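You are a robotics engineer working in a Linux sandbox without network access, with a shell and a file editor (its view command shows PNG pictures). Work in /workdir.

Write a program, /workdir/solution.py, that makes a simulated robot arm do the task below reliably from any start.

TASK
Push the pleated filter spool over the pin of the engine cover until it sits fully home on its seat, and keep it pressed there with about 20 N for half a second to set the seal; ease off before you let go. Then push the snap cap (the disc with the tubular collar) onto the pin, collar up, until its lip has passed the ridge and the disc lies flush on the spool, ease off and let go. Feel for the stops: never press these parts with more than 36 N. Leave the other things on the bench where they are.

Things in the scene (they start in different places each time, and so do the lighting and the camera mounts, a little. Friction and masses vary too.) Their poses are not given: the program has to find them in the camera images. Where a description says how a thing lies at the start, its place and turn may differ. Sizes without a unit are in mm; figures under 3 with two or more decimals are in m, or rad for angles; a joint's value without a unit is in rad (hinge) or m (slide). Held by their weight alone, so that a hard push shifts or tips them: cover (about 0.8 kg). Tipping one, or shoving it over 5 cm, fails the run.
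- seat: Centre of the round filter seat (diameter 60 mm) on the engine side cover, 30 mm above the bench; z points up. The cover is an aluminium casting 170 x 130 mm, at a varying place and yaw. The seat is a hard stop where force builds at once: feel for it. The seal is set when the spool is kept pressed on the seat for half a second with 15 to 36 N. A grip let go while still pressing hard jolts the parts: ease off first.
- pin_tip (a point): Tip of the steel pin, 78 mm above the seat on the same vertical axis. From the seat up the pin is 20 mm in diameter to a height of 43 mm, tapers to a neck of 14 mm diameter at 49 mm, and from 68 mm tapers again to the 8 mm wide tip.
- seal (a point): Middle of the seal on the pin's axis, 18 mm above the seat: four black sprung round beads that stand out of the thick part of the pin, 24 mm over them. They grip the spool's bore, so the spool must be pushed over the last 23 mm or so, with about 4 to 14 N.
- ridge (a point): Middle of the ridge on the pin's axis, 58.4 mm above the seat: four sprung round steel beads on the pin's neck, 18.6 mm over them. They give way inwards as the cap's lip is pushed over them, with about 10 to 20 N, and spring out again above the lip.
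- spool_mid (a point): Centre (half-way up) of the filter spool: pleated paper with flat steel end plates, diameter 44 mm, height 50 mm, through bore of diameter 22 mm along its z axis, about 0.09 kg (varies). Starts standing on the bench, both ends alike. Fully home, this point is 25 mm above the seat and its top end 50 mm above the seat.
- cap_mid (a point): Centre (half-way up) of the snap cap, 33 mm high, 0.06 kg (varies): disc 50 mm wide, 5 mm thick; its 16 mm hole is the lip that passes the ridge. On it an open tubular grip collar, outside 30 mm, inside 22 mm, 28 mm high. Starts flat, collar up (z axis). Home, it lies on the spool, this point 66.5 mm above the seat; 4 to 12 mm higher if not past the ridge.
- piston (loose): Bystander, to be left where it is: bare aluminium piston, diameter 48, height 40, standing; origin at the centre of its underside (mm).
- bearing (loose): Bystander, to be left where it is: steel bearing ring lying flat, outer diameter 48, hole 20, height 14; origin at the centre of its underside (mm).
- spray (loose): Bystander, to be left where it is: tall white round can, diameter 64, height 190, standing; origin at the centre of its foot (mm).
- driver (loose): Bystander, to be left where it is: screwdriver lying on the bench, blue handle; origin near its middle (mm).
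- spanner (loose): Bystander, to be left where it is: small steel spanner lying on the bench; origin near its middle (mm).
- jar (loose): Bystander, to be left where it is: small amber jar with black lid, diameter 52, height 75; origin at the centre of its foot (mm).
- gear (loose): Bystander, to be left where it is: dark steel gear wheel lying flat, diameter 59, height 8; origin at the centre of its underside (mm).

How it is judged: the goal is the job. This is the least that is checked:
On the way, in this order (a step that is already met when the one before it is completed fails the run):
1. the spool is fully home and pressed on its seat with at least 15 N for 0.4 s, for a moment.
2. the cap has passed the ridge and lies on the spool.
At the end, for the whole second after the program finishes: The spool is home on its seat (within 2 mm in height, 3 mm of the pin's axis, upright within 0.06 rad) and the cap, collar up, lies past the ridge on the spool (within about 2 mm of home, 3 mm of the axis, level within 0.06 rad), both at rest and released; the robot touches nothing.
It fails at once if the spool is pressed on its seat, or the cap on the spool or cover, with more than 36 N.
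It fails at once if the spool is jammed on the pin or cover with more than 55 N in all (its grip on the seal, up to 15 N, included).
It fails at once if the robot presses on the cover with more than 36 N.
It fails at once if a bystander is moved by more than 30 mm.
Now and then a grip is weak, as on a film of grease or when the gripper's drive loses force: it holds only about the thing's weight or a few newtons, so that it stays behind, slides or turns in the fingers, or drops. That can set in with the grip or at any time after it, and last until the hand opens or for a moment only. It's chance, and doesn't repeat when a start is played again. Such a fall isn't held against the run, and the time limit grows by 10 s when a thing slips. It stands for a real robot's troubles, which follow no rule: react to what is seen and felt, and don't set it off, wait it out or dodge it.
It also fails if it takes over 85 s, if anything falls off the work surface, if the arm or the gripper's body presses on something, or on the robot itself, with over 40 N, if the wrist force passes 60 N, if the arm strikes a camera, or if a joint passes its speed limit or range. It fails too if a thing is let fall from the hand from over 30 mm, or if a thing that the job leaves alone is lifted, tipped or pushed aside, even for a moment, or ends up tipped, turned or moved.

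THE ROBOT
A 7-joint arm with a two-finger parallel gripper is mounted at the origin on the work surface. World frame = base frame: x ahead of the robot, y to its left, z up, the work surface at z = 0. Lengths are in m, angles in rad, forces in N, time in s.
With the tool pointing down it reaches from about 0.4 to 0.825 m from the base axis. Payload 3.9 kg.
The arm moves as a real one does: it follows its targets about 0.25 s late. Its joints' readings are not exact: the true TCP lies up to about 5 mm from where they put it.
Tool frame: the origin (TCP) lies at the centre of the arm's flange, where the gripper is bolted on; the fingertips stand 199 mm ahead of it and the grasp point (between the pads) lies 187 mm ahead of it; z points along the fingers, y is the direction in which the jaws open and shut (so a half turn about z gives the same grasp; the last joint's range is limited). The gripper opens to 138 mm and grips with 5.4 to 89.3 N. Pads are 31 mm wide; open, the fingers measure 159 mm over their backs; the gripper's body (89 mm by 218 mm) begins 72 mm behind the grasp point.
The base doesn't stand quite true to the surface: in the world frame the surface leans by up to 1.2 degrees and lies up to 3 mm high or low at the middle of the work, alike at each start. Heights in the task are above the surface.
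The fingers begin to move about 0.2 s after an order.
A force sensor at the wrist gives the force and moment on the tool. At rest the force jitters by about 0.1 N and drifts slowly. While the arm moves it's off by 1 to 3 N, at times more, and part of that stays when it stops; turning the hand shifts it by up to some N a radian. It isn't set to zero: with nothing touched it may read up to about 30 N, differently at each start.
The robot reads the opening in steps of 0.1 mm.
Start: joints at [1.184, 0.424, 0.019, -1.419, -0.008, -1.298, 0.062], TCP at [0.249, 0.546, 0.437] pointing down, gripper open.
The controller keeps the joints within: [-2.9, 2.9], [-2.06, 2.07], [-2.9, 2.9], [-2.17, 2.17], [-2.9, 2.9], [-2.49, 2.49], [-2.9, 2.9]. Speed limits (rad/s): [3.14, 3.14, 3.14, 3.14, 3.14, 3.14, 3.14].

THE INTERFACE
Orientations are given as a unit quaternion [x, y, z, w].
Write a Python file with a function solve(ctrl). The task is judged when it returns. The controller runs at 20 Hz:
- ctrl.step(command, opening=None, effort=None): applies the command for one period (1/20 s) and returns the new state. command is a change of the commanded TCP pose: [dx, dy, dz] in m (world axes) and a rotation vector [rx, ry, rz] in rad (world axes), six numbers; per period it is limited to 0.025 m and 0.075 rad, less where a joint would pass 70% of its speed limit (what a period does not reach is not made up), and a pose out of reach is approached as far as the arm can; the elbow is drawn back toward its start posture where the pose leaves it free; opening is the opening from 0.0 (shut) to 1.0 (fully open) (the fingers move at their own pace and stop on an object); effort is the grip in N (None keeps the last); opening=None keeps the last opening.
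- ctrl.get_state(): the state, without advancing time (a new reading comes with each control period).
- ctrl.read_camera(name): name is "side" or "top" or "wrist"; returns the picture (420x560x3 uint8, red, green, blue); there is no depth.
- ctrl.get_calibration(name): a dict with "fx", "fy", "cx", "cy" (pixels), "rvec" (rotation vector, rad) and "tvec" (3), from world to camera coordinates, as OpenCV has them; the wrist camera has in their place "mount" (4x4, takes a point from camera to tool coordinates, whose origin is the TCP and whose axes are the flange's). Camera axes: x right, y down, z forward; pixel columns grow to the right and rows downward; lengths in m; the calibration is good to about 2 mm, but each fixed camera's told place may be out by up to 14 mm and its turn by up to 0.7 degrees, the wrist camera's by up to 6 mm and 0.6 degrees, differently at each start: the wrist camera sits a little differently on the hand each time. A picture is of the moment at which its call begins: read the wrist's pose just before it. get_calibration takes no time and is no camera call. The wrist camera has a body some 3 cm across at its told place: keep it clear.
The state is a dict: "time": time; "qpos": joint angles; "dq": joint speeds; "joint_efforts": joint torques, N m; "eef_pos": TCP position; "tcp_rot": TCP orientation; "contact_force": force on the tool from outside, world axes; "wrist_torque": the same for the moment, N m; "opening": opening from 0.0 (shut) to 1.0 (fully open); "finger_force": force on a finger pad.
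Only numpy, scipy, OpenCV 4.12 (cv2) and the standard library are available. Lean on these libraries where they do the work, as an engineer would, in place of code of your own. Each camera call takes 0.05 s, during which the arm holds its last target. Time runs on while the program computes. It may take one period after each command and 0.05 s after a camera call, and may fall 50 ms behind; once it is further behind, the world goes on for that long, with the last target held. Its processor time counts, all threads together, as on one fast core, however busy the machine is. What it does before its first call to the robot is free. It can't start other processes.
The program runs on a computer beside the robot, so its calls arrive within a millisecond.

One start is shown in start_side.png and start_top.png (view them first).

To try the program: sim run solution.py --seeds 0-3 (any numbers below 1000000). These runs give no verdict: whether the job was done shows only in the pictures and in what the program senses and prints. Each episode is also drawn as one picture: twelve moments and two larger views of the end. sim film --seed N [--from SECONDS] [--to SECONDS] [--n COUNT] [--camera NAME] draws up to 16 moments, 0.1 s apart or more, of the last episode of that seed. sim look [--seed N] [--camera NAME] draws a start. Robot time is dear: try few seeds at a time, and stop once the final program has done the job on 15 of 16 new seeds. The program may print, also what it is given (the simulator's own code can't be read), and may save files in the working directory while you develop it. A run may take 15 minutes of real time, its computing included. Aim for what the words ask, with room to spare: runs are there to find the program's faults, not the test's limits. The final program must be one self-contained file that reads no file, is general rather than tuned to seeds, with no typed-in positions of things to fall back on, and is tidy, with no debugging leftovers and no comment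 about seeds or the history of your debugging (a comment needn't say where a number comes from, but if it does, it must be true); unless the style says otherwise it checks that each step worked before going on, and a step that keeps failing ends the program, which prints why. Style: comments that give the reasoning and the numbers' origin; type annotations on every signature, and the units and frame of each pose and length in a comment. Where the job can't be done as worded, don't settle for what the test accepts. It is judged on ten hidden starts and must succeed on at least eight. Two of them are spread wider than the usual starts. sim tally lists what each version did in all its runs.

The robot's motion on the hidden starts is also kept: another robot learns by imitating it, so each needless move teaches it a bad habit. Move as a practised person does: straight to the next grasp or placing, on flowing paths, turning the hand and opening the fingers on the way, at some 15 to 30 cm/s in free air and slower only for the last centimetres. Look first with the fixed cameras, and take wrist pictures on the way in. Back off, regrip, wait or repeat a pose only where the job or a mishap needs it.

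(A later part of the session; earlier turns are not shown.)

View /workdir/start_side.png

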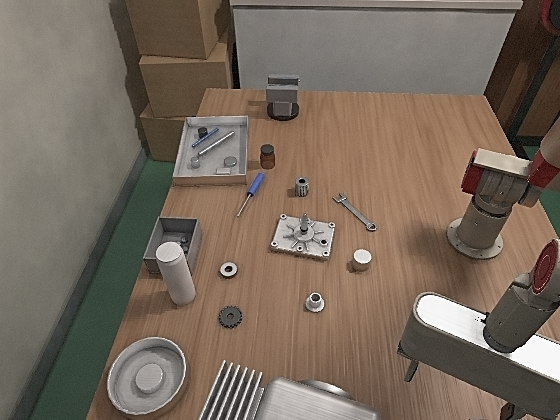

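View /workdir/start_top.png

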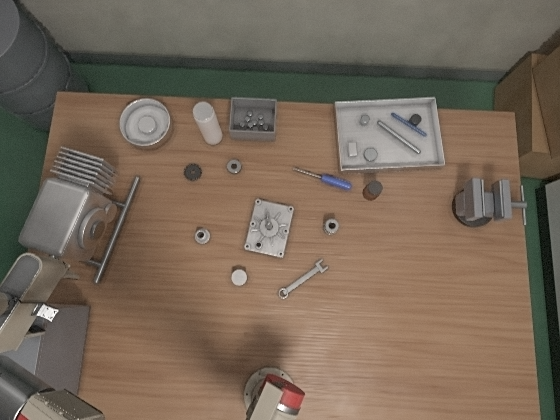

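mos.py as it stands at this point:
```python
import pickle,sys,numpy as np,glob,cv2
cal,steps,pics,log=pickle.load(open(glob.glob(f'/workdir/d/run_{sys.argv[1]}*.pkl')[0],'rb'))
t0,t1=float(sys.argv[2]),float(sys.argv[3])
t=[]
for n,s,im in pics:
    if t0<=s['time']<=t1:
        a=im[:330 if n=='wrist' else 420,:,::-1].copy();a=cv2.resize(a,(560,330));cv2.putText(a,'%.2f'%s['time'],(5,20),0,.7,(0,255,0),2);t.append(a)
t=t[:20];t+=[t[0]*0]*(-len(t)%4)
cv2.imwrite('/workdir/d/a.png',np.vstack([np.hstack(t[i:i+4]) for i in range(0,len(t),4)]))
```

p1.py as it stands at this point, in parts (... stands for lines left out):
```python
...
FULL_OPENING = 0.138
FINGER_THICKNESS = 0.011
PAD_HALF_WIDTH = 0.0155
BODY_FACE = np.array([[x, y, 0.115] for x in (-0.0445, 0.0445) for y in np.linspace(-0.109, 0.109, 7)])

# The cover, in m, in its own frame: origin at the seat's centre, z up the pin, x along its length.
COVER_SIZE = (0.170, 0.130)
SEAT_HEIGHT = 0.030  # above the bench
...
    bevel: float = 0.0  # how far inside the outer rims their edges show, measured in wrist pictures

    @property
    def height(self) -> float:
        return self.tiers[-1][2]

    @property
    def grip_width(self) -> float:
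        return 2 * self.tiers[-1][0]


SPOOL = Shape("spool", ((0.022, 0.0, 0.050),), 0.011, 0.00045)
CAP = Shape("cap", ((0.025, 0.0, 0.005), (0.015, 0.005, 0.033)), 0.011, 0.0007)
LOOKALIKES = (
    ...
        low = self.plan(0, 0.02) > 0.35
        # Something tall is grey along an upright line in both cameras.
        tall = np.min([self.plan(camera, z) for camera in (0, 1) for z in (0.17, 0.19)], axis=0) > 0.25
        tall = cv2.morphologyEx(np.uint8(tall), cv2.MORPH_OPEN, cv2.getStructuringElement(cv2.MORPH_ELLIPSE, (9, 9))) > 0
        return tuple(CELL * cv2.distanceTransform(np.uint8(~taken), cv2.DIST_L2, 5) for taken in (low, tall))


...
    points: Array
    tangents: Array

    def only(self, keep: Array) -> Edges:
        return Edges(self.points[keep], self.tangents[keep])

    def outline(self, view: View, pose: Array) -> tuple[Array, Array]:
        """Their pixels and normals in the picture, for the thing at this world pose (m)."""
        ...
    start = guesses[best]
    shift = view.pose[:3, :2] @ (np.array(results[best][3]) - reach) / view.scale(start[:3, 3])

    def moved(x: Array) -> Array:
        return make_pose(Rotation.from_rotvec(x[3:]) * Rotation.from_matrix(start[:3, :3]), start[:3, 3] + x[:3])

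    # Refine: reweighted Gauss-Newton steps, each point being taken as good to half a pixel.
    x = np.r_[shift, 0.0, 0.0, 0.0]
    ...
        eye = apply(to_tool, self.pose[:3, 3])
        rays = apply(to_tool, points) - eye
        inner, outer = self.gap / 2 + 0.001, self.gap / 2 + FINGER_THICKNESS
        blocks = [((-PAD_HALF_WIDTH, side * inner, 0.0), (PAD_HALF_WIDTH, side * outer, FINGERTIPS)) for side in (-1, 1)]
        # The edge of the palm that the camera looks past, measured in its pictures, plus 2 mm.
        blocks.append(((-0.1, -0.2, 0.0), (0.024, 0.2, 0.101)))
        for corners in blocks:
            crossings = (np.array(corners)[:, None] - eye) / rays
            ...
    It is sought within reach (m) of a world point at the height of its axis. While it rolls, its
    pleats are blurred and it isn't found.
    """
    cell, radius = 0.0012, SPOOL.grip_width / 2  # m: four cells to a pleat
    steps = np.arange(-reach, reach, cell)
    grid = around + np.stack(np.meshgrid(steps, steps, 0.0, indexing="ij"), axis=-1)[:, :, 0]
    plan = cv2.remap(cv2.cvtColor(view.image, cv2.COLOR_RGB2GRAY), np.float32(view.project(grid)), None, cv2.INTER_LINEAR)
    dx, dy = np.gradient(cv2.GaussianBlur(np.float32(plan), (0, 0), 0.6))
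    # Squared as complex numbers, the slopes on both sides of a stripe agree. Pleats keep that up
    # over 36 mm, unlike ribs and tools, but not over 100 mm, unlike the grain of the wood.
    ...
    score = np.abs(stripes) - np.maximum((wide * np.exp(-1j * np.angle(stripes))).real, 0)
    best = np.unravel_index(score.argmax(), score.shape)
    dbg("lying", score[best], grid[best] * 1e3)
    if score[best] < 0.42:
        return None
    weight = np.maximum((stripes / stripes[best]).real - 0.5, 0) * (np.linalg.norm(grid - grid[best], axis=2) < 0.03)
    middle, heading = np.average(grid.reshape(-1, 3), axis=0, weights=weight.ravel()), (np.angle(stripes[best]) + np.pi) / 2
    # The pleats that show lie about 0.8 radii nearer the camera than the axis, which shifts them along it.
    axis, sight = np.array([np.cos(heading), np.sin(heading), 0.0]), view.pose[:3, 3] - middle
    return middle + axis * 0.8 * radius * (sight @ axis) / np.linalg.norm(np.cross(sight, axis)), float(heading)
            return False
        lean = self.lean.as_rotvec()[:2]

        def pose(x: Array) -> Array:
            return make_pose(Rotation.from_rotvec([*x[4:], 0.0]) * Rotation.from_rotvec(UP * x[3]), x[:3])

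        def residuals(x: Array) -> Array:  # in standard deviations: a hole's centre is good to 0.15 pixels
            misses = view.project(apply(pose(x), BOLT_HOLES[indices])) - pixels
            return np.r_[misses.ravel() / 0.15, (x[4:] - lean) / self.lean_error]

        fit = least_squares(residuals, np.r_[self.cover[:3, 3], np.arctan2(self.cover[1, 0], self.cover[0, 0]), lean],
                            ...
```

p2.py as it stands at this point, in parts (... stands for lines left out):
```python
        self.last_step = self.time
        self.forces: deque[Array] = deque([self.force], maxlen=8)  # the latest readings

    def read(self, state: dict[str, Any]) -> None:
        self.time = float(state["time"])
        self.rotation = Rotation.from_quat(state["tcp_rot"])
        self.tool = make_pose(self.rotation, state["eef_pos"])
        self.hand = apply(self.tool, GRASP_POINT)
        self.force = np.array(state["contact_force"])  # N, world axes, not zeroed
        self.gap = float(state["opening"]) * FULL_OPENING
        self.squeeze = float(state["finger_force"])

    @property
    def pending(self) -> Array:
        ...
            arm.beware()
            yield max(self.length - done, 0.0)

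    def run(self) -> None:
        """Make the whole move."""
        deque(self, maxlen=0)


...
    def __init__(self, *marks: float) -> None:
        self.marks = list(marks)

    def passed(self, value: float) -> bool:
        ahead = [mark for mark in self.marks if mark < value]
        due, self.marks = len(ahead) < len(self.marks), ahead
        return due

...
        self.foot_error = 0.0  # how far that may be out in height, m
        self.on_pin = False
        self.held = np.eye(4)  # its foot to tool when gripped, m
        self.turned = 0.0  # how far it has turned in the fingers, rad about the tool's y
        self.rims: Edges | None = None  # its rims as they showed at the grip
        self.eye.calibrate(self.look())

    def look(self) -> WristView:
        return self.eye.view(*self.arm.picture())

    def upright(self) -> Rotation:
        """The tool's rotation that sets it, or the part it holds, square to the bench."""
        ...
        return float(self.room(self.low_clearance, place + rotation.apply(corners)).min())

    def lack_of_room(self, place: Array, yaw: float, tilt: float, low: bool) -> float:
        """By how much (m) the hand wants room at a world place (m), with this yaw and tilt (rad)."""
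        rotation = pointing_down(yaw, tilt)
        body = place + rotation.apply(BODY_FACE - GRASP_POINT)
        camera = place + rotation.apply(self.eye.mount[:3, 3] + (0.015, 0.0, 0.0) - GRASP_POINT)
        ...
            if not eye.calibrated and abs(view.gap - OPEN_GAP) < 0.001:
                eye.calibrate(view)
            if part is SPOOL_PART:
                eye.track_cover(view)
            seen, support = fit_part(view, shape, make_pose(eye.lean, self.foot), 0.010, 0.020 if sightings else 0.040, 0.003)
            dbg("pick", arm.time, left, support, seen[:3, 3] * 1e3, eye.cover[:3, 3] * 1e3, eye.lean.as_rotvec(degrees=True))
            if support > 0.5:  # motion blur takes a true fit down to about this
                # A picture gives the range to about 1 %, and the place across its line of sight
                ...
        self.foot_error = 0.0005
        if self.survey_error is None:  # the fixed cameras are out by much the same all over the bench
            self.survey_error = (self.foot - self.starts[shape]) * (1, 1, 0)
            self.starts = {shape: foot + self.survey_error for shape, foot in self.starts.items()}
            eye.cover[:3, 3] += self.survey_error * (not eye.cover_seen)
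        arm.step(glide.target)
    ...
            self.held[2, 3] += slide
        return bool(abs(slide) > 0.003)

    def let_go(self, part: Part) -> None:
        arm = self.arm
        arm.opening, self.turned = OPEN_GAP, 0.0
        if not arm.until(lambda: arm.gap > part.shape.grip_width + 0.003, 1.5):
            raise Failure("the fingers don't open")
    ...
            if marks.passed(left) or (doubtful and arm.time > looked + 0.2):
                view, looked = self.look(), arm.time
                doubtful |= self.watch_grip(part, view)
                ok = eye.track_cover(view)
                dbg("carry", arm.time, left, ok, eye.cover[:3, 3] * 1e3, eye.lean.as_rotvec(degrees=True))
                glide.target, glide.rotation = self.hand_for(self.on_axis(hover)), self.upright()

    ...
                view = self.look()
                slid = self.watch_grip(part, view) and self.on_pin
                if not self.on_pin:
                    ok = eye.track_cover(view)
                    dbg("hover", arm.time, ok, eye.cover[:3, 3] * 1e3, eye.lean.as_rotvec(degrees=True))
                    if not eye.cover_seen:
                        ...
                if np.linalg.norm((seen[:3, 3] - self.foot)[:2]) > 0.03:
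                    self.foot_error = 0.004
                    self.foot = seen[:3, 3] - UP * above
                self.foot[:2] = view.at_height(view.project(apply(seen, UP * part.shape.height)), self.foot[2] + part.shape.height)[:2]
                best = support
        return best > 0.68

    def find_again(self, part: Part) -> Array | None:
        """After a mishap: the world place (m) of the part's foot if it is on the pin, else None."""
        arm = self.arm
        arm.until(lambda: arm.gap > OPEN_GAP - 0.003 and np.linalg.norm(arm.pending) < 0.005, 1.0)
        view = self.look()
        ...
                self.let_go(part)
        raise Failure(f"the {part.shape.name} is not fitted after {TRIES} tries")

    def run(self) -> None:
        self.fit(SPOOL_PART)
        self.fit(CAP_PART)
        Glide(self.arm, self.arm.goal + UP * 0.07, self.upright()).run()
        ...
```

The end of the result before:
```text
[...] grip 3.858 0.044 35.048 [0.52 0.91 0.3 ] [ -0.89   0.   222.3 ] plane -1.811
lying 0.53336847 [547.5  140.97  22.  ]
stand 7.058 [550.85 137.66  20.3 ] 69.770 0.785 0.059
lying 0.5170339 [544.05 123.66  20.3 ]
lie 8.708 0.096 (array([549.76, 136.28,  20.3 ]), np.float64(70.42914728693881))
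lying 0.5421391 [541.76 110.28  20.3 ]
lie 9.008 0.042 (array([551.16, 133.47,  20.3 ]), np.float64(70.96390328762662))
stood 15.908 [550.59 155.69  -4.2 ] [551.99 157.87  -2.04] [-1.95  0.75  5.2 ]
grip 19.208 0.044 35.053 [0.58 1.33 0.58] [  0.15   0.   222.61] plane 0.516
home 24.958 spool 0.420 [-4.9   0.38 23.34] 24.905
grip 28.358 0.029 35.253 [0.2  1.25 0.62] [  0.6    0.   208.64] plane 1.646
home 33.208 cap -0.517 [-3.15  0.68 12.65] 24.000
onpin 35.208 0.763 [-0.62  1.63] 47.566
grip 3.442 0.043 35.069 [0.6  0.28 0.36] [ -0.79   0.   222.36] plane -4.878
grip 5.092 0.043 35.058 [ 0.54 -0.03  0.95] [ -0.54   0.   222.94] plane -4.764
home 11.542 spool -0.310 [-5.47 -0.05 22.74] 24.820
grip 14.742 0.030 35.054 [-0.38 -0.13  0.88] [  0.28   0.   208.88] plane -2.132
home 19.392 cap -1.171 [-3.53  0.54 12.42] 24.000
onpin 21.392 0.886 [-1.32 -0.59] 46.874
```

```bash
cd /workdir; python3 mos.py 54979460 5 12; python3 -c "
import cv2,numpy as np
a=cv2.imread('d/a.png');b=cv2.imread('pics/film_60_18.png')[675:];c=cv2.imread('pics/film_62_20.png')
W=2240;p=lambda x:np.pad(x,((0,0),(0,W-x.shape[1]),(0,0)))
cv2.imwrite('d/a.png',np.vstack([p(a),p(b)]))"
```

View /workdir/d/a.png

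View /workdir/pics/film_62_20.png

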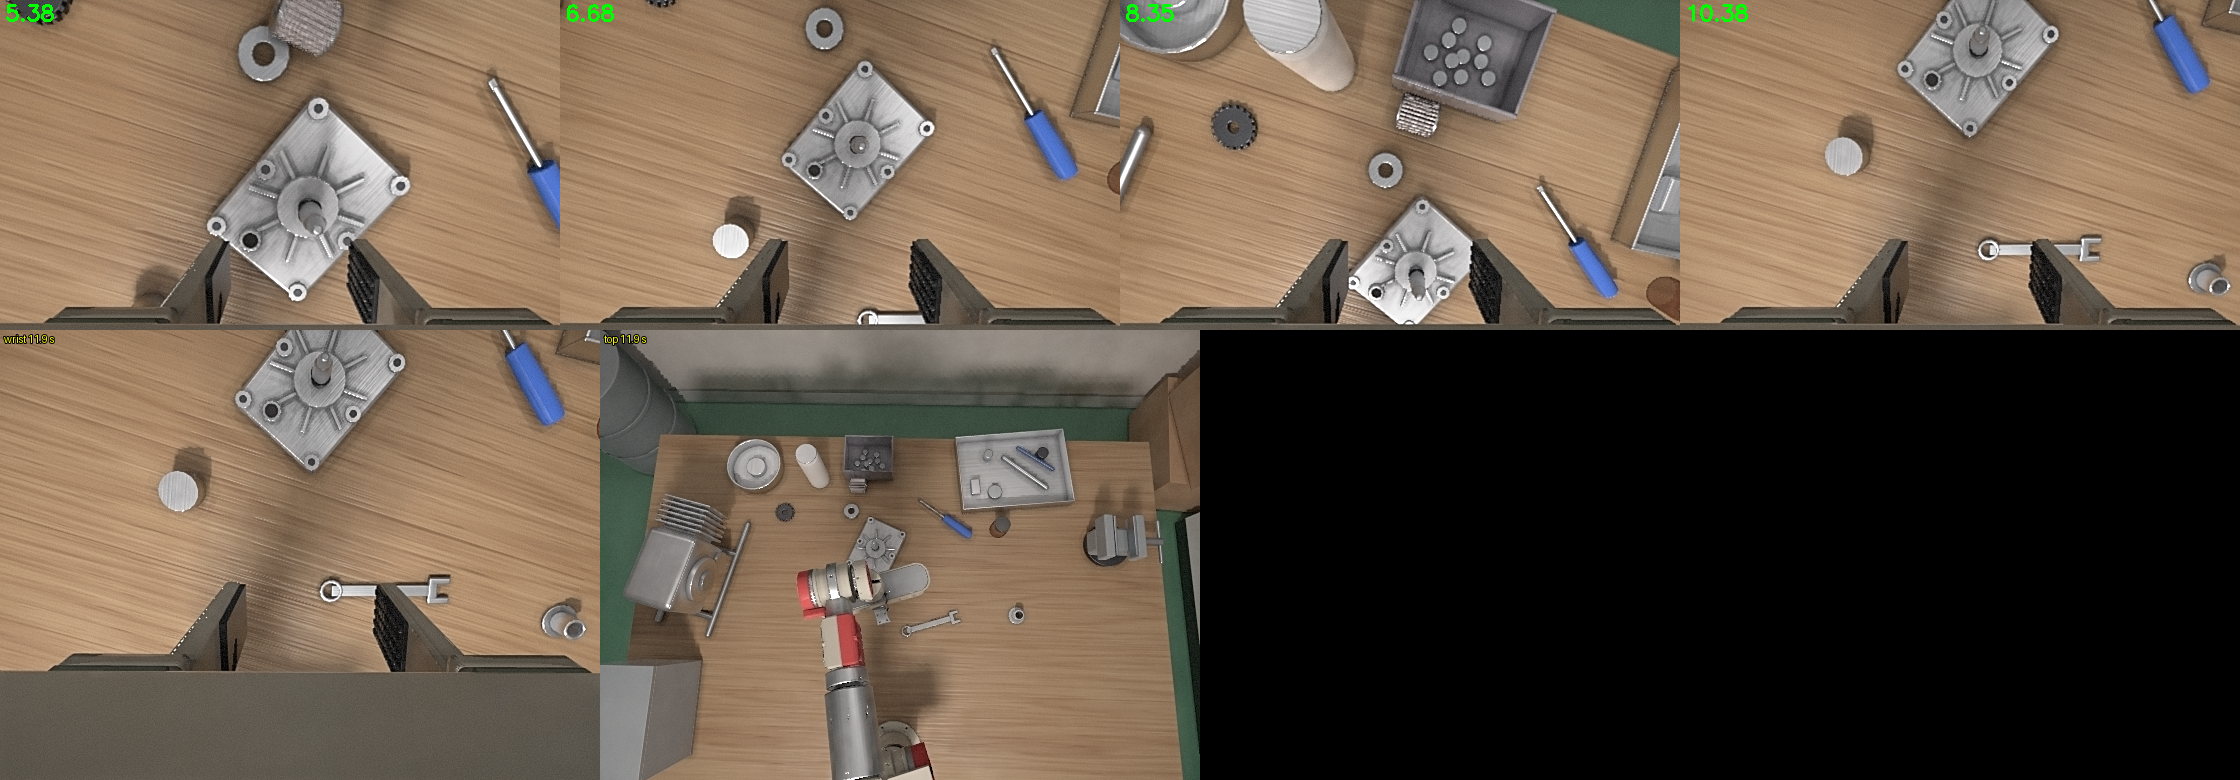

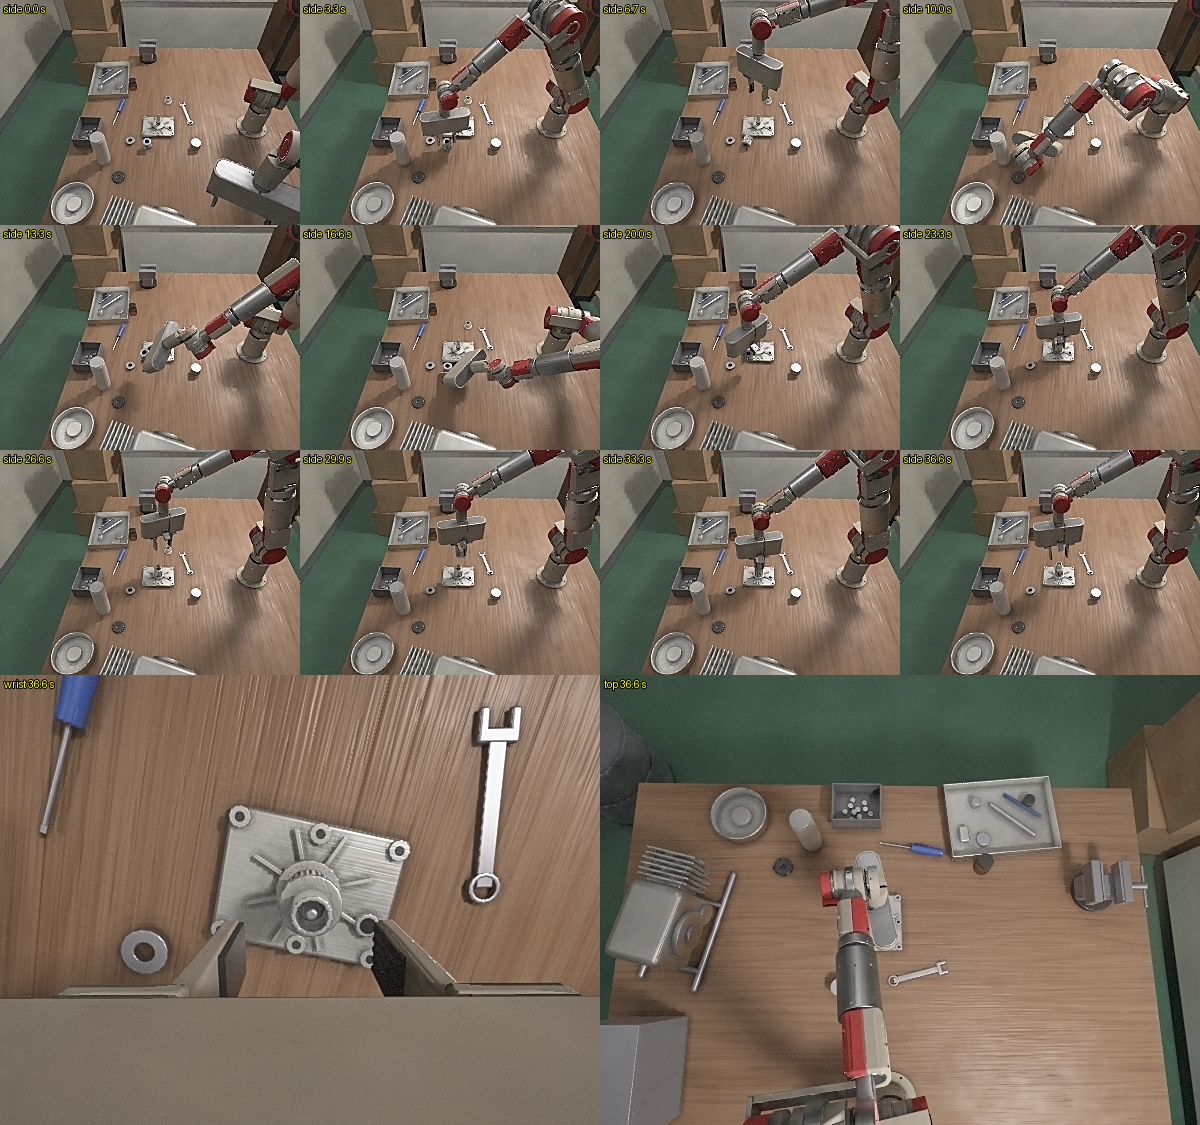

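```bash
cd /workdir; python3 - <<'E'
def edit(f,pairs):
    s=open(f).read()
    for a,b in pairs:
        assert s.count(a)==1,(s.count(a),a)
        s=s.replace(a,b)
    open(f,'w').write(s)
edit('p1.py',[
("    if score[best] < 0.42:\n","    if score[best] < 0.4:  # in wrist pictures it scores about 0.5, and glaring wood up to 0.35\n"),
("    def only(self, keep: Array) -> Edges:\n",'    def only(self, keep: Array) -> Edges:\n        """The edges at these indices or under this mask."""\n'),
("    def height(self) -> float:\n",'    def height(self) -> float:\n        """Of its top above its foot, m."""\n'),
("    def grip_width(self) -> float:\n",'    def grip_width(self) -> float:\n        """The diameter (m) of its top tier, by which it is gripped."""\n'),
("    def moved(x: Array) -> Array:\n",'    def moved(x: Array) -> Array:\n        """The start pose after a shift (m) and a turn (rad) along world axes."""\n'),
("        def pose(x: Array) -> Array:\n",'        def pose(x: Array) -> Array:\n            """Cover to world, from its position (m), yaw and lean (rad)."""\n'),
("        def residuals(x: Array) -> Array:  # in standard deviations: a hole's centre is good to 0.15 pixels\n",'        def residuals(x: Array) -> Array:\n            """In standard deviations: a hole\'s centre is good to 0.15 pixels."""\n'),
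("        tall = cv2.morphologyEx(np.uint8(tall), cv2.MORPH_OPEN, cv2.getStructuringElement(cv2.MORPH_ELLIPSE, (9, 9))) > 0\n",
 "        half_can = cv2.getStructuringElement(cv2.MORPH_ELLIPSE, (9, 9))  # 36 mm across\n        tall = cv2.morphologyEx(np.uint8(tall), cv2.MORPH_OPEN, half_can) > 0\n"),
("        blocks = [((-PAD_HALF_WIDTH, side * inner, 0.0), (PAD_HALF_WIDTH, side * outer, FINGERTIPS)) for side in (-1, 1)]\n",
 "        blocks = [((-PAD_HALF_WIDTH, side * inner, 0.0), (PAD_HALF_WIDTH, side * outer, FINGERTIPS))\n                  for side in (-1, 1)]\n"),
("    plan = cv2.remap(cv2.cvtColor(view.image, cv2.COLOR_RGB2GRAY), np.float32(view.project(grid)), None, cv2.INTER_LINEAR)\n",
 "    grey = cv2.cvtColor(view.image, cv2.COLOR_RGB2GRAY)\n    plan = cv2.remap(grey, np.float32(view.project(grid)), None, cv2.INTER_LINEAR)\n"),
("    middle, heading = np.average(grid.reshape(-1, 3), axis=0, weights=weight.ravel()), (np.angle(stripes[best]) + np.pi) / 2\n",
 "    middle = np.average(grid.reshape(-1, 3), axis=0, weights=weight.ravel())\n    heading = (np.angle(stripes[best]) + np.pi) / 2\n"),
("# m: four cells to a pleat","# m: about four cells to a pleat"),
("BODY_FACE =","# Points along the long edges of the body's face, 72 mm behind the grasp point.\nBODY_FACE ="),
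("SPOOL = Shape(","# Sizes are the task's. The lookalikes are there so that they aren't taken for the parts.\nSPOOL = Shape("),
("# The cover, in m, in","# The cover, from the task. In m, in"),
])
edit('p2.py',[
("    def read(self, state: dict[str, Any]) -> None:\n",'    def read(self, state: dict[str, Any]) -> None:\n        """Take in the controller\'s state."""\n'),
("        self.tool = make_pose(self.rotation, state[\"eef_pos\"])\n","        self.tool = make_pose(self.rotation, state[\"eef_pos\"])  # tool to world, m\n"),
("* FULL_OPENING\n        self.squeeze = float(state[\"finger_force\"])\n","* FULL_OPENING  # between the pads, m\n        self.squeeze = float(state[\"finger_force\"])  # N\n"),
("    def passed(self, value: float) -> bool:\n",'    def passed(self, value: float) -> bool:\n        """Whether a mark has been reached since the last call."""\n'),
("    def look(self) -> WristView:\n",'    def look(self) -> WristView:\n        """Take a wrist picture."""\n'),
("    def let_go(self, part: Part) -> None:\n",'    def let_go(self, part: Part) -> None:\n        """Open the fingers, and wait until they are clear of the part."""\n'),
("    def run(self) -> None:\n        self.fit(",'    def run(self) -> None:\n        """Fit both parts, draw the hand clear, and see that the cap has stayed home."""\n        self.fit('),
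("{shape: foot + self.survey_error for shape, foot in self.starts.items()}","{key: foot + self.survey_error for key, foot in self.starts.items()}"),
("                ok = eye.track_cover(view)\n                dbg(\"carry\", arm.time, left, ok,","                eye.track_cover(view)\n                dbg(\"carry\", arm.time, left, eye.cover_seen,"),
("                    ok = eye.track_cover(view)\n                    dbg(\"hover\", arm.time, ok,","                    eye.track_cover(view)\n                    dbg(\"hover\", arm.time, eye.cover_seen,"),
("            seen, support = fit_part(view, shape, make_pose(eye.lean, self.foot), 0.010, 0.020 if sightings else 0.040, 0.003)\n",
 "            reach = 0.020 if sightings else 0.040  # m; the fixed cameras may be out by 25 mm\n            seen, support = fit_part(view, shape, make_pose(eye.lean, self.foot), 0.010, reach, 0.003)\n"),
("                self.foot[:2] = view.at_height(view.project(apply(seen, UP * part.shape.height)), self.foot[2] + part.shape.height)[:2]\n",
 "                top = view.project(apply(seen, UP * part.shape.height))\n                self.foot[:2] = view.at_height(top, self.foot[2] + part.shape.height)[:2]\n"),
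('        """By how much (m) the hand wants room at a world place (m), with this yaw and tilt (rad)."""\n',
 '        """How much room (m) the hand lacks at a world place (m), with this yaw and tilt (rad).\n\n        low says whether the fingers come down to the bench there.\n        """\n'),
('        """After a mishap: the world place (m) of the part\'s foot if it is on the pin, else None."""\n',
 '        """Find the part after a mishap: the world place (m) of its foot if it is on the pin.\n\n        Otherwise None, and it stands on the bench at self.foot.\n        """\n'),
("        self.turned = 0.0  # how far it has turned in the fingers, rad about the tool's y","        self.turned = 0.0  # the tool's tilt against it, rad about the tool's y"),
])
E
cat > build.sh <<'E'
cd /workdir; cat p1.py p2.py | grep -v -e '^ *dbg(' -e '# dbg$' > solution.py
E
bash build.sh; awk 'length>120{print FILENAME": "FNR": "length}' solution.py; python3 -m pyflakes solution.py 2>&1 | head; grep -n -i -e seed -e dbg solution.py; wc -l solution.py; sed -n '/^class Job/,$p' solution.py | head -330
```

```bash
cd /workdir; sed -n '/finding a part again/,$p' solution.py
```

```text
1328 solution.py
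class Job:
    """The whole task, and what is known of the scene."""

    def __init__(self, ctrl: Any) -> None:
        views = []
        for name in ("top", "side"):
            calibration = ctrl.get_calibration(name)
            to_camera = make_pose(Rotation.from_rotvec(calibration["rvec"]), calibration["tvec"])
            views.append(View(ctrl.read_camera(name), intrinsics(calibration), np.linalg.inv(to_camera)))
        survey = Survey(*views)
        self.eye = Eye(ctrl.get_calibration("wrist"), survey.find_cover())
        feet = survey.find_parts((SPOOL, CAP))
        for shape in (SPOOL, CAP):
            if shape not in feet:
                raise Failure(f"the fixed cameras show no {shape.name}")
        self.starts = feet  # of the parts' feet, world, m
        self.low_clearance, self.tall_clearance = survey.clearances()
        self.survey_error: Array | None = None  # from the fixed cameras' places to the true ones, world, m
        self.arm = Arm(ctrl)
        self.yaw = float(self.arm.rotation.as_euler("ZYX")[0])  # of the tool, rad about the bench's normal
        self.seat_error = 0.0  # how much higher the seat was felt than seen, m
        self.drags: list[float] = []  # the forces that moved the spool over the seal, N
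        self.zero = np.zeros(3)  # the force reading with nothing touched, N, world axes

        # The part in work.
        self.foot = np.zeros(3)  # where it last stood on the bench, world, m
        self.foot_error = 0.0  # how far that may be out in height, m
        self.on_pin = False
        self.held = np.eye(4)  # its foot to tool when gripped, m
        self.turned = 0.0  # the tool's tilt against it, rad about the tool's y
        self.rims: Edges | None = None  # its rims as they showed at the grip
        self.eye.calibrate(self.look())

    def look(self) -> WristView:
        """Take a wrist picture."""
        return self.eye.view(*self.arm.picture())

    def upright(self) -> Rotation:
        """The tool's rotation that sets it, or the part it holds, square to the bench."""
        return self.eye.lean * pointing_down(self.yaw, self.turned)

    def on_axis(self, height: float) -> Array:
        """The world point (m) on the pin's axis at this height above the seat (m)."""
        return apply(self.eye.cover, UP * (height + self.seat_error))

    def from_seat(self, point: Array) -> Array:
        """A world point (m) as its offset across the pin's axis and its height above the seat."""
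        return apply(np.linalg.inv(self.eye.cover), point) - UP * self.seat_error

    def on_bench(self, point: Array) -> Array:
        """The point of the bench (world, m) under a world point (m)."""
        return point - UP * (self.from_seat(point)[2] + SEAT_HEIGHT)

    def held_foot(self) -> Array:
        """Where the gripped part's foot is (world, m)."""
        return apply(self.arm.tool, self.held[:3, 3])

    def hand_for(self, foot: Array) -> Array:
        """The hand's world position (m) that puts the gripped part's foot at this world point."""
        return foot + self.upright().apply(GRASP_POINT - self.held[:3, 3])

    def push_force(self) -> Array:
        """The force on the hand (N) in the cover's axes: z is up the pin."""
        return (self.arm.force - self.zero) @ self.eye.cover[:3, :3]

    def room(self, plan: Array, points: Array) -> Array:
        """What a plan of clearances gives (m) at these world points (m)."""
        shift = 0.0 if self.survey_error is None else self.survey_error
        return map_coordinates(plan, ((points - shift)[:, :2] - PLAN_CORNER).T / CELL, order=1, mode="nearest")

    def finger_room(self, place: Array, rotation: Rotation) -> float:
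        """How far (m) the open fingers stay from other things, at this world place (m) and rotation."""
        back = OPEN_GAP / 2 + FINGER_THICKNESS
        corners = box((-PAD_HALF_WIDTH, 0.0, PAD_HALF_WIDTH), (-back, back), (0.0,))
        return float(self.room(self.low_clearance, place + rotation.apply(corners)).min())

    def lack_of_room(self, place: Array, yaw: float, tilt: float, low: bool) -> float:
        """How much room (m) the hand lacks at a world place (m), with this yaw and tilt (rad).

        low says whether the fingers come down to the bench there.
        """
        rotation = pointing_down(yaw, tilt)
        body = place + rotation.apply(BODY_FACE - GRASP_POINT)
        camera = place + rotation.apply(self.eye.mount[:3, 3] + (0.015, 0.0, 0.0) - GRASP_POINT)
        # The spray can is the one tall thing, and its plan is rough: 40 mm of room are wanted.
        lack = max(0.040 - self.room(self.tall_clearance, np.vstack([body, camera])).min(), 0.0)
        if low:
            lack += max(0.014 - self.finger_room(place, rotation), 0.0)
        if tilt:  # the body comes down to 40 mm above the bench, and the wrist must stay within reach
            lack += np.maximum(0.020 - self.room(self.low_clearance, body), 0.0).mean() * 4
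            lack += max(abs(np.hypot(*(place - rotation.apply(UP * 0.3))[:2]) - 0.61) - 0.17, 0.0)
        return float(lack)

    def choose_yaw(self, place: Array, low: bool) -> None:
        """Turn the hand as little as keeps it clear of things at a world place (m)."""
        # Facing away from the base, the last joint is in the middle of its range.
        outward = np.arctan2(place[1], place[0])
        yaws = outward + np.radians(np.arange(-90, 91, 5))
        lacks = np.array([self.lack_of_room(place, yaw, self.turned, low) for yaw in yaws])
        costs = (yaws - outward) ** 2 + 0.5 * (yaws - self.yaw) ** 2 + lacks / 0.004  # 4 mm are worth a radian
        self.yaw = float(yaws[np.argmin(costs)])

    # ------------------------------------------------------------ gripping

    def approach(self, part: Part) -> None:
        """Bring the open fingers round the part on the bench, finding it exactly on the way."""
        arm, eye, shape = self.arm, self.eye, part.shape
        arm.opening = OPEN_GAP
        distance = float(np.linalg.norm((self.foot - arm.goal)[:2]))
        in_line = distance < 0.008  # whether the open fingers can go straight down round it
        if not in_line:
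            self.choose_yaw(self.foot, low=True)
        # If it has fallen against something, holding it 7 mm higher may keep the fingertips above that.
        grip = UP * (part.grip_height + 0.007 * (self.finger_room(self.foot, self.upright()) < 0.004))
        if in_line:
            glide = Glide(arm, self.foot + grip, self.upright())
        else:  # up off the pin or the bench, over the pin, and down from above the part
            tip = self.on_axis(PIN_TIP)[2]
            glide = Glide(arm, self.foot + grip, self.upright(), rise=0.045 * (arm.goal[2] < tip + 0.02),
                          over=tip + min(0.09, distance), fall=0.055)
        marks = Marks(0.38, 0.27, 0.16, 0.085, 0.035)
        bench = np.diag([0.0, 0.0, self.foot_error**-2]), self.foot.copy()
        sightings: deque[tuple[Array, Array]] = deque(maxlen=2)  # the two nearest: information and foot
        for left in glide:
            if not marks.passed(left):
                continue
            view = self.look()
            if not eye.calibrated and abs(view.gap - OPEN_GAP) < 0.001:
                eye.calibrate(view)
            if part is SPOOL_PART:
                eye.track_cover(view)
            reach = 0.020 if sightings else 0.040  # m; the fixed cameras may be out by 25 mm
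            seen, support = fit_part(view, shape, make_pose(eye.lean, self.foot), 0.010, reach, 0.003)
            if support > 0.5:  # motion blur takes a true fit down to about this
                # A picture gives the range to about 1 %, and the place across its line of sight
                # the better, the nearer the part is to the fingertips that calibrated the camera.
                ray = apply(seen, UP * shape.height) - view.pose[:3, 3]
                along = np.outer(ray, ray) / (ray @ ray)
                across = 0.0003 + 0.007 * np.linalg.norm(seen[:3, 3] - arm.hand)
                weight = (np.eye(3) - along) / across**2 + along / (0.012**2 * (ray @ ray) + across**2)
                sightings.append((weight, seen[:3, 3]))
                clues = [bench, *sightings]
                self.foot = np.linalg.solve(sum(w for w, _ in clues), sum(w @ foot for w, foot in clues))
                glide.target, glide.rotation = self.foot + eye.lean.apply(grip), self.upright()
            elif left < 0.06 and not sightings:
                arm.halt()
                raise Mishap(f"the {shape.name} isn't where it was seen")
        if not eye.calibrated:
            raise Failure("the wrist camera can't make out the fingers")
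        self.foot_error = 0.0005
        if self.survey_error is None:  # the fixed cameras are out by much the same all over the bench
            self.survey_error = (self.foot - self.starts[shape]) * (1, 1, 0)
            self.starts = {key: foot + self.survey_error for key, foot in self.starts.items()}
            eye.cover[:3, 3] += self.survey_error * (not eye.cover_seen)
        arm.step(glide.target)

    def clasp(self, shape: Shape) -> None:
        """Close the fingers on a part once the hand is there, and check the grip."""
        arm = self.arm
        arm.settle()  # the last 5 mm are made up in the 0.2 s that the fingers take to start
        # Not ordered shut, the fingers stay off the pin if the part drops out over it.
        arm.opening = shape.grip_width - 0.008
        arm.until(lambda: arm.squeeze > 1.0, 0.8)
        self.zero, arm.running_free = np.mean(list(arm.forces)[-6:-2], axis=0), False
        if not arm.until(lambda: not arm.weak, 0.25) or abs(arm.gap - shape.grip_width) > 0.004:
            raise Mishap(f"no firm grip on the {shape.name}")

    def grip(self, part: Part, foot: Array) -> None:
        """Grip the part that stands at this world point (m), and note how it sits in the fingers."""
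        arm = self.arm
        self.clasp(part.shape)
        self.held = np.linalg.inv(arm.tool) @ make_pose(self.eye.lean, foot)
        self.held[1, 3] = 0.0  # the jaws centre it
        if not self.on_pin or self.rims is None:
            self.rims = None
            self.watch_grip(part, self.look())

    def feel_grip(self, part: Part) -> None:
        """Raise a Mishap if the part has left the fingers."""
        if self.arm.gap < part.shape.grip_width - 0.004:
            self.arm.halt()
            raise Mishap(f"the {part.shape.name} slipped out of the fingers")

    def watch_grip(self, part: Part, view: WristView) -> bool:
        """Follow the part's place in the fingers; True if it has slipped since it was last seen."""
        if self.rims is None:
            self.rims = learn_rims(view, part.shape, view.tool @ self.held)
            return False
        seen, support = fit_part(view, part.shape, view.tool @ self.held, 0.024, 0.005, 0.1, self.rims)
        now = np.linalg.inv(view.tool) @ seen
        turned = float(np.arctan2(-now[0, 2], -now[2, 2]))
        # Weight and push both make it slide along the fingers. The picture tells that to 0.4 mm
        # across its line of sight, but a change of light puts the range out by some 2.5 mm.
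        top = UP * part.shape.height
        change, sight = apply(now, top) - apply(self.held, top), apply(now, top) - self.eye.mount[:3, 3]
        along = np.outer(sight, sight) / (sight @ sight)
        weight = ((np.eye(3) - along) / 0.0004**2 + along / 0.0025**2)[2]
        slide = weight @ (change * (1, 0, 1)) / weight[2]  # the pads leave it no play along y
        if support < 0.5:
            return False
        if not self.on_pin and abs(turned - self.turned) > 0.08:  # rad, twice the fit's noise
            self.held, self.turned = now, turned
            self.held[1, 3] = 0.0
            return True
        if abs(slide) > 0.003:
            self.held[2, 3] += slide
        return bool(abs(slide) > 0.003)

    def let_go(self, part: Part) -> None:
        """Open the fingers, and wait until they are clear of the part."""
        arm = self.arm
        arm.opening, self.turned = OPEN_GAP, 0.0
        if not arm.until(lambda: arm.gap > part.shape.grip_width + 0.003, 1.5):
            raise Failure("the fingers don't open")

    # ------------------------------------------------------------ carrying

    def carry(self, part: Part) -> None:
        """Take the part from the bench to just above the pin, finding the pin exactly on the way."""
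        arm, eye = self.arm, self.eye
        hover, bench_yaw = PIN_TIP + 0.014, self.yaw
        self.choose_yaw(eye.cover[:3, 3], low=False)
        target = self.hand_for(self.on_axis(hover))
        glide = Glide(arm, target, self.upright(), rise=0.03, over=target[2] + 0.04, fall=0.005, end_speed=0.05)
        marks = Marks(glide.length - 0.05, max(glide.length - 0.13, 0.13), 0.07, 0.015)
        looked, doubtful = arm.time, False
        for left in glide:
            self.feel_grip(part)
            doubtful |= arm.weak
            if doubtful and np.linalg.norm((arm.hand - self.foot)[:2]) < 0.02:
                self.yaw = bench_yaw
                self.put_back(part)
                raise Mishap(f"the grip on the {part.shape.name} is weak")
            # Further on, the pin is the nearest safe place, and a doubtful grip is watched closely.
            if marks.passed(left) or (doubtful and arm.time > looked + 0.2):
                view, looked = self.look(), arm.time
                doubtful |= self.watch_grip(part, view)
                eye.track_cover(view)
                glide.target, glide.rotation = self.hand_for(self.on_axis(hover)), self.upright()

    def put_back(self, part: Part) -> None:
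        """Lower a part that may be sliding to where it stood, until it is at most 5 mm up."""
        arm = self.arm
        arm.halt()
        for count in range(60):
            self.feel_grip(part)
            if count % 3 == 0:
                self.watch_grip(part, self.look())
            height = (self.held_foot() - self.foot)[2]
            if height < 0.005 or self.push_force()[2] > 6.0:
                break
            goal = self.hand_for(self.foot + UP * 0.4 * height)
            arm.step(arm.goal + limit(goal - arm.goal, 0.15 * PERIOD), self.upright())

    # ------------------------------------------------------------ pressing

    def allowance(self, part: Part, height: float, force: float, snapped: bool) -> tuple[float, float]:
        """The force (N) to press with at this height, and the travel (m) that surely holds no stop."""
        if part is SPOOL_PART:
            # The seal's drag, 4 to 14 N, takes its share of the push before the seat does.
            drag = float(np.median(self.drags)) if len(self.drags) > 2 else 9.0
            usual = 17.0 if height < part.catch + MARGIN else 5.0
            return min(SEAL_FORCE + drag, MOST_FORCE), max(height - MARGIN, 0.0) * (force < usual)
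        if height > PIN_TIP - 0.002:  # the cap's hole leaves only 4 mm round the tip, so it may land on it
            return MOST_FORCE, max(height - PIN_TIP, 0.0)
        if not snapped:  # the ridge takes 10 to 20 N
            return MOST_FORCE, max(height - part.catch - MARGIN, 0.0) * (force < 5.0)
        return 2 * CAP_FORCE, 0.0  # aiming beyond the force that ends the push keeps the last millimetres brisk

    def feed(self, wanted: float, clear: float) -> float:
        """This period's travel down the pin (m), to press with the wanted force (N) after clear (m).

        The arm lags, so what it will press with is the force now plus its stiffness times the
        travel still to come. That travel is kept so short that a stop would bring no more than
        the wanted force, which slows the hand near a stop and lets the force level off on it.
        """
        arm, up = self.arm, self.eye.cover[:3, 2]
        force, to_come = self.push_force()[2], -arm.pending @ up
        excess = force - wanted
        if excess > -5.0 and len(arm.forces) > 3:
            # As the elbow creeps back to its posture, the joints' friction turns round and adds up
            # to 20 N/s unordered, so a rise beyond the ordered one is carried 0.3 s ahead.
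            rise = (arm.forces[-1] - arm.forces[-4]) @ up / (3 * PERIOD)
            excess += max(0.3 * rise - STIFFNESS * max(to_come, 0.0), 0.0)
        # The same friction swallows the first 2 to 4 mm of a retreat, which is therefore brisker.
        lead = 0.7 * clear - (3.5 if excess > 0 else 1.0) * excess / STIFFNESS
        return float(np.clip(0.5 * (lead - to_come), -0.04 * PERIOD, 0.06 * PERIOD))

    def press(self, part: Part) -> None:
        """Push the gripped part down the pin, press it home, and ease off."""
        arm, eye, name = self.arm, self.eye, part.shape.name
        up = eye.cover[:3, 2]
        aside = np.zeros(3)  # how far the hand has given way across the pin, m, world axes
        height = self.from_seat(self.held_foot())[2]
        marks = Marks(PIN_TIP + 0.012, *part.checks)
        if self.on_pin:
            marks.passed(height)
        deadline, pressed_since, slid = arm.time + 10.0, np.inf, False
        peak_force, peak_height = 0.0, height  # the hardest point so far, N and m
        snapped = self.on_pin and height < part.home + MARGIN  # whether the cap's lip is past the ridge
        while arm.time < pressed_since + part.dwell:
            self.feel_grip(part)
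            if marks.passed(height):
                view = self.look()
                slid = self.watch_grip(part, view) and self.on_pin
                if not self.on_pin:
                    eye.track_cover(view)
                    if not eye.cover_seen:
                        arm.halt()
                        raise Failure("the wrist camera can't make out the cover")
            last_height, (*offset, height) = height, self.from_seat(self.held_foot())
            if not self.on_pin:
                self.zero = np.median(arm.forces, axis=0)
                self.on_pin = height < PIN_TIP + 0.002
            arm.running_free = not self.on_pin
            force = self.push_force()

            # A sliding spool gets a new grip once the seal holds it, so that it has nowhere to fall.
            # A sliding cap needs none: it rides up until the fingertips push on its disc.
            sliding = part is SPOOL_PART and (slid or arm.weak) and height < part.catch + MARGIN
            sliding |= height < part.home - 2 * MARGIN
            if sliding or arm.time > deadline:
                arm.halt()
                self.ease_off()
                raise Mishap(f"the {name} " + ("slides in the fingers" if sliding else "doesn't go down the pin"))

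            if part is SPOOL_PART:
                if 0.006 < height < 0.016 and last_height - height > 0.004 * PERIOD:
                    self.drags.append(force[2])
            elif not snapped:
```

```text
    # ------------------------------------------------------------ finding a part again

    def find_on_pin(self, part: Part, view: WristView) -> float | None:
        """The height (m) above the seat at which the loose part sits on the pin; None if it doesn't."""
        middle, rise = (part.home + part.catch) / 2, (part.catch - part.home) / 2 + MARGIN
        guess = make_pose(self.eye.lean, self.on_axis(middle))
        # The learnt rims have the part's turn about its axis, and serve while the hand keeps its own.
        guess[:3, :3] = view.tool[:3, :3] @ self.held[:3, :3] if self.on_pin else guess[:3, :3]
        seen, support = fit_part(view, part.shape, guess, rise, 0.005, 0.02, self.rims if self.on_pin else None)
        *offset, height = self.from_seat(seen[:3, 3])
        if support < 0.55 and self.on_pin:
            seen, support = fit_part(view, part.shape, guess, rise, 0.005, 0.02)
            *offset, height = self.from_seat(seen[:3, 3])
        return height if support > 0.55 and np.hypot(*offset) < 0.007 and abs(height - middle) < rise + MARGIN else None

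    def find_standing(self, part: Part, view: WristView, places: Array) -> bool:
        """Look for the part upright within 45 mm of these world places (m), and note where it is."""
        best = 0.68  # support; the bench's other round things stay below it
        for place in places:
            seen, support = fit_part(view, part.shape, make_pose(self.eye.lean, place), 0.006, 0.045, 0.003)
            if support > 0.5:  # the rims shift against each other with the place, so fit once more
                seen, support = fit_part(view, part.shape, seen, 0.004, 0.004, 0.003)
            above = self.from_seat(seen[:3, 3])[2] + SEAT_HEIGHT
            if support > best and abs(above) < 0.015:
                if np.linalg.norm((seen[:3, 3] - self.foot)[:2]) > 0.03:
                    self.foot_error = 0.004
                    self.foot = seen[:3, 3] - UP * above
                top = view.project(apply(seen, UP * part.shape.height))
                self.foot[:2] = view.at_height(top, self.foot[2] + part.shape.height)[:2]
                best = support
        return best > 0.68

    def find_again(self, part: Part) -> Array | None:
        """Find the part after a mishap: the world place (m) of its foot if it is on the pin.

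        Otherwise None, and it stands on the bench at self.foot.
        """
        arm = self.arm
        arm.until(lambda: arm.gap > OPEN_GAP - 0.003 and np.linalg.norm(arm.pending) < 0.005, 1.0)
        view = self.look()
        if np.linalg.norm(self.from_seat(arm.hand)[:2]) < 0.025:
            self.eye.doubt_cover()
            self.eye.track_cover(view)
            height = self.find_on_pin(part, view)
            if height is not None:
                self.on_pin = True
                return self.on_axis(height)
        self.on_pin = False
        below = self.on_bench(arm.hand)
        if np.linalg.norm((below - self.foot)[:2]) < 0.03:
            below = self.foot
        if self.find_standing(part, view, below[None]):
            return None
        # From 0.3 m up, the camera takes in the bench from 0.07 m behind the hand to 0.2 m ahead of it.
        ahead, steps = self.upright().apply([1.0, 0.0, 0.0]), tuple(np.arange(-0.16, 0.17, 0.08))
        for shift in (-0.06, 0.12, -0.18):
            lookout = below + ahead * shift + UP * 0.30
            lookout[:2] *= np.clip(np.hypot(*lookout[:2]), 0.40, 0.72) / np.hypot(*lookout[:2])  # within reach
            Glide(arm, lookout, self.upright(), rise=0.5 * max(lookout[2] - arm.goal[2], 0.0)).run()
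            arm.settle()
            view, centre = self.look(), self.on_bench(lookout + ahead * 0.06)
            self.eye.track_cover(view)
            if self.find_standing(part, view, centre + box(steps, steps, (0.0,))):
                return None
            lying = find_lying_spool(view, centre + UP * SPOOL.grip_width / 2, 0.3) if part is SPOOL_PART else None
            # Stripes where the bench was taken from the start belong to something else.
            if lying and (self.room(self.low_clearance, lying[0][None]) > 0
                          or np.linalg.norm(lying[0] - self.starts[SPOOL]) < 0.06):
                self.stand_up(*lying)
                return None
        raise Failure(f"the {part.shape.name} has fallen where, or so that, it can't be picked up")

    def stand_up(self, middle: Array, heading: float) -> None:
        """Stand the spool where it started, from lying with this middle (world, m) and heading (rad).

        A level hand would strike the bench, so the quarter turn goes from a tilt of 45 degrees
        one way to the same tilt the other way.
        """
        arm, radius = self.arm, SPOOL.grip_width / 2
        outward = np.arctan2(middle[1], middle[0])
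        self.yaw = float(outward + (heading - outward + np.pi / 2) % np.pi - np.pi / 2)
        middle = self.on_bench(middle) + UP * radius
        self.turned = min((-np.pi / 4, np.pi / 4), key=lambda tilt: self.lack_of_room(middle, self.yaw, tilt, True))
        lift = UP * 0.005  # keeps the tilted fingertips' corners 7 mm off the bench
        glide = Glide(arm, middle + lift, self.upright(), over=arm.goal[2], fall=0.10)
        marks, lying = Marks(0.10, 0.05), None
        for left in glide:
            if marks.passed(left):
                seen = find_lying_spool(self.look(), middle, 0.08)
                lying = seen or lying
                if not lying:
                    arm.halt()
                    raise Mishap("the spool has rolled on")
                middle = lying[0]
                glide.target = middle + lift
        arm.step(glide.target)
        self.clasp(SPOOL)

        in_hand = apply(np.linalg.inv(arm.tool), middle) * (1, 0, 1)
        self.foot, self.foot_error, self.turned = self.on_bench(self.starts[SPOOL]), 0.004, -self.turned
        self.held = raised(make_pose(self.upright().inv() * self.eye.lean, in_hand), -SPOOL.height / 2)
        self.choose_yaw(self.foot, low=True)
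        for _ in Glide(arm, self.hand_for(self.foot + UP * 0.008), self.upright(), rise=0.04, over=0.22, fall=0.04):
            self.feel_grip(SPOOL_PART)
        arm.settle()
        # Its place in the fingers is known only to some millimetres, so feel for the bench.
        self.zero, arm.running_free, deadline = arm.force, False, arm.time + 3.0
        while self.push_force()[2] < 5.0 and arm.time < deadline:
            arm.step(arm.goal - UP * self.feed(MOST_FORCE, 0.0))
        arm.halt()
        self.let_go(SPOOL_PART)
        Glide(arm, self.foot + UP * 0.12, self.upright(), rise=0.02).run()

    # ------------------------------------------------------------ the whole job

    def fit(self, part: Part) -> None:
        """Fit one part and let go of it."""
        self.foot, self.foot_error, self.on_pin = self.starts[part.shape], 0.02, False
        for attempt in range(TRIES):
            try:
                foot_on_pin = self.find_again(part) if attempt else None
                if foot_on_pin is None:
                    self.approach(part)
                    self.grip(part, self.foot)
                    self.carry(part)
                else:
                    Glide(self.arm, foot_on_pin + self.eye.lean.apply(UP * part.grip_height), self.upright()).run()
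                    self.grip(part, foot_on_pin)
                self.press(part)
                self.let_go(part)
                self.eye.doubt_cover()
                return
            except Mishap as mishap:
                print(f"{self.arm.time:.1f} s: {mishap}")
                self.let_go(part)
        raise Failure(f"the {part.shape.name} is not fitted after {TRIES} tries")

    def run(self) -> None:
        """Fit both parts, draw the hand clear, and see that the cap has stayed home."""
        self.fit(SPOOL_PART)
        self.fit(CAP_PART)
        Glide(self.arm, self.arm.goal + UP * 0.07, self.upright()).run()
        view = self.look()
        self.eye.track_cover(view)
        height = self.find_on_pin(CAP_PART, view)
        if height is None or height > CAP_PART.home + 2 * MARGIN:
            raise Failure("the cap was felt to go home, but the last picture doesn't show it there")


def solve(ctrl: Any) -> None:
    """Fit the spool and the cap, or print why that failed."""
    cv2.setNumThreads(1)
    try:
        Job(ctrl).run()
    except (Failure, Mishap) as reason:
        print(f"Stopped: {reason}")
```

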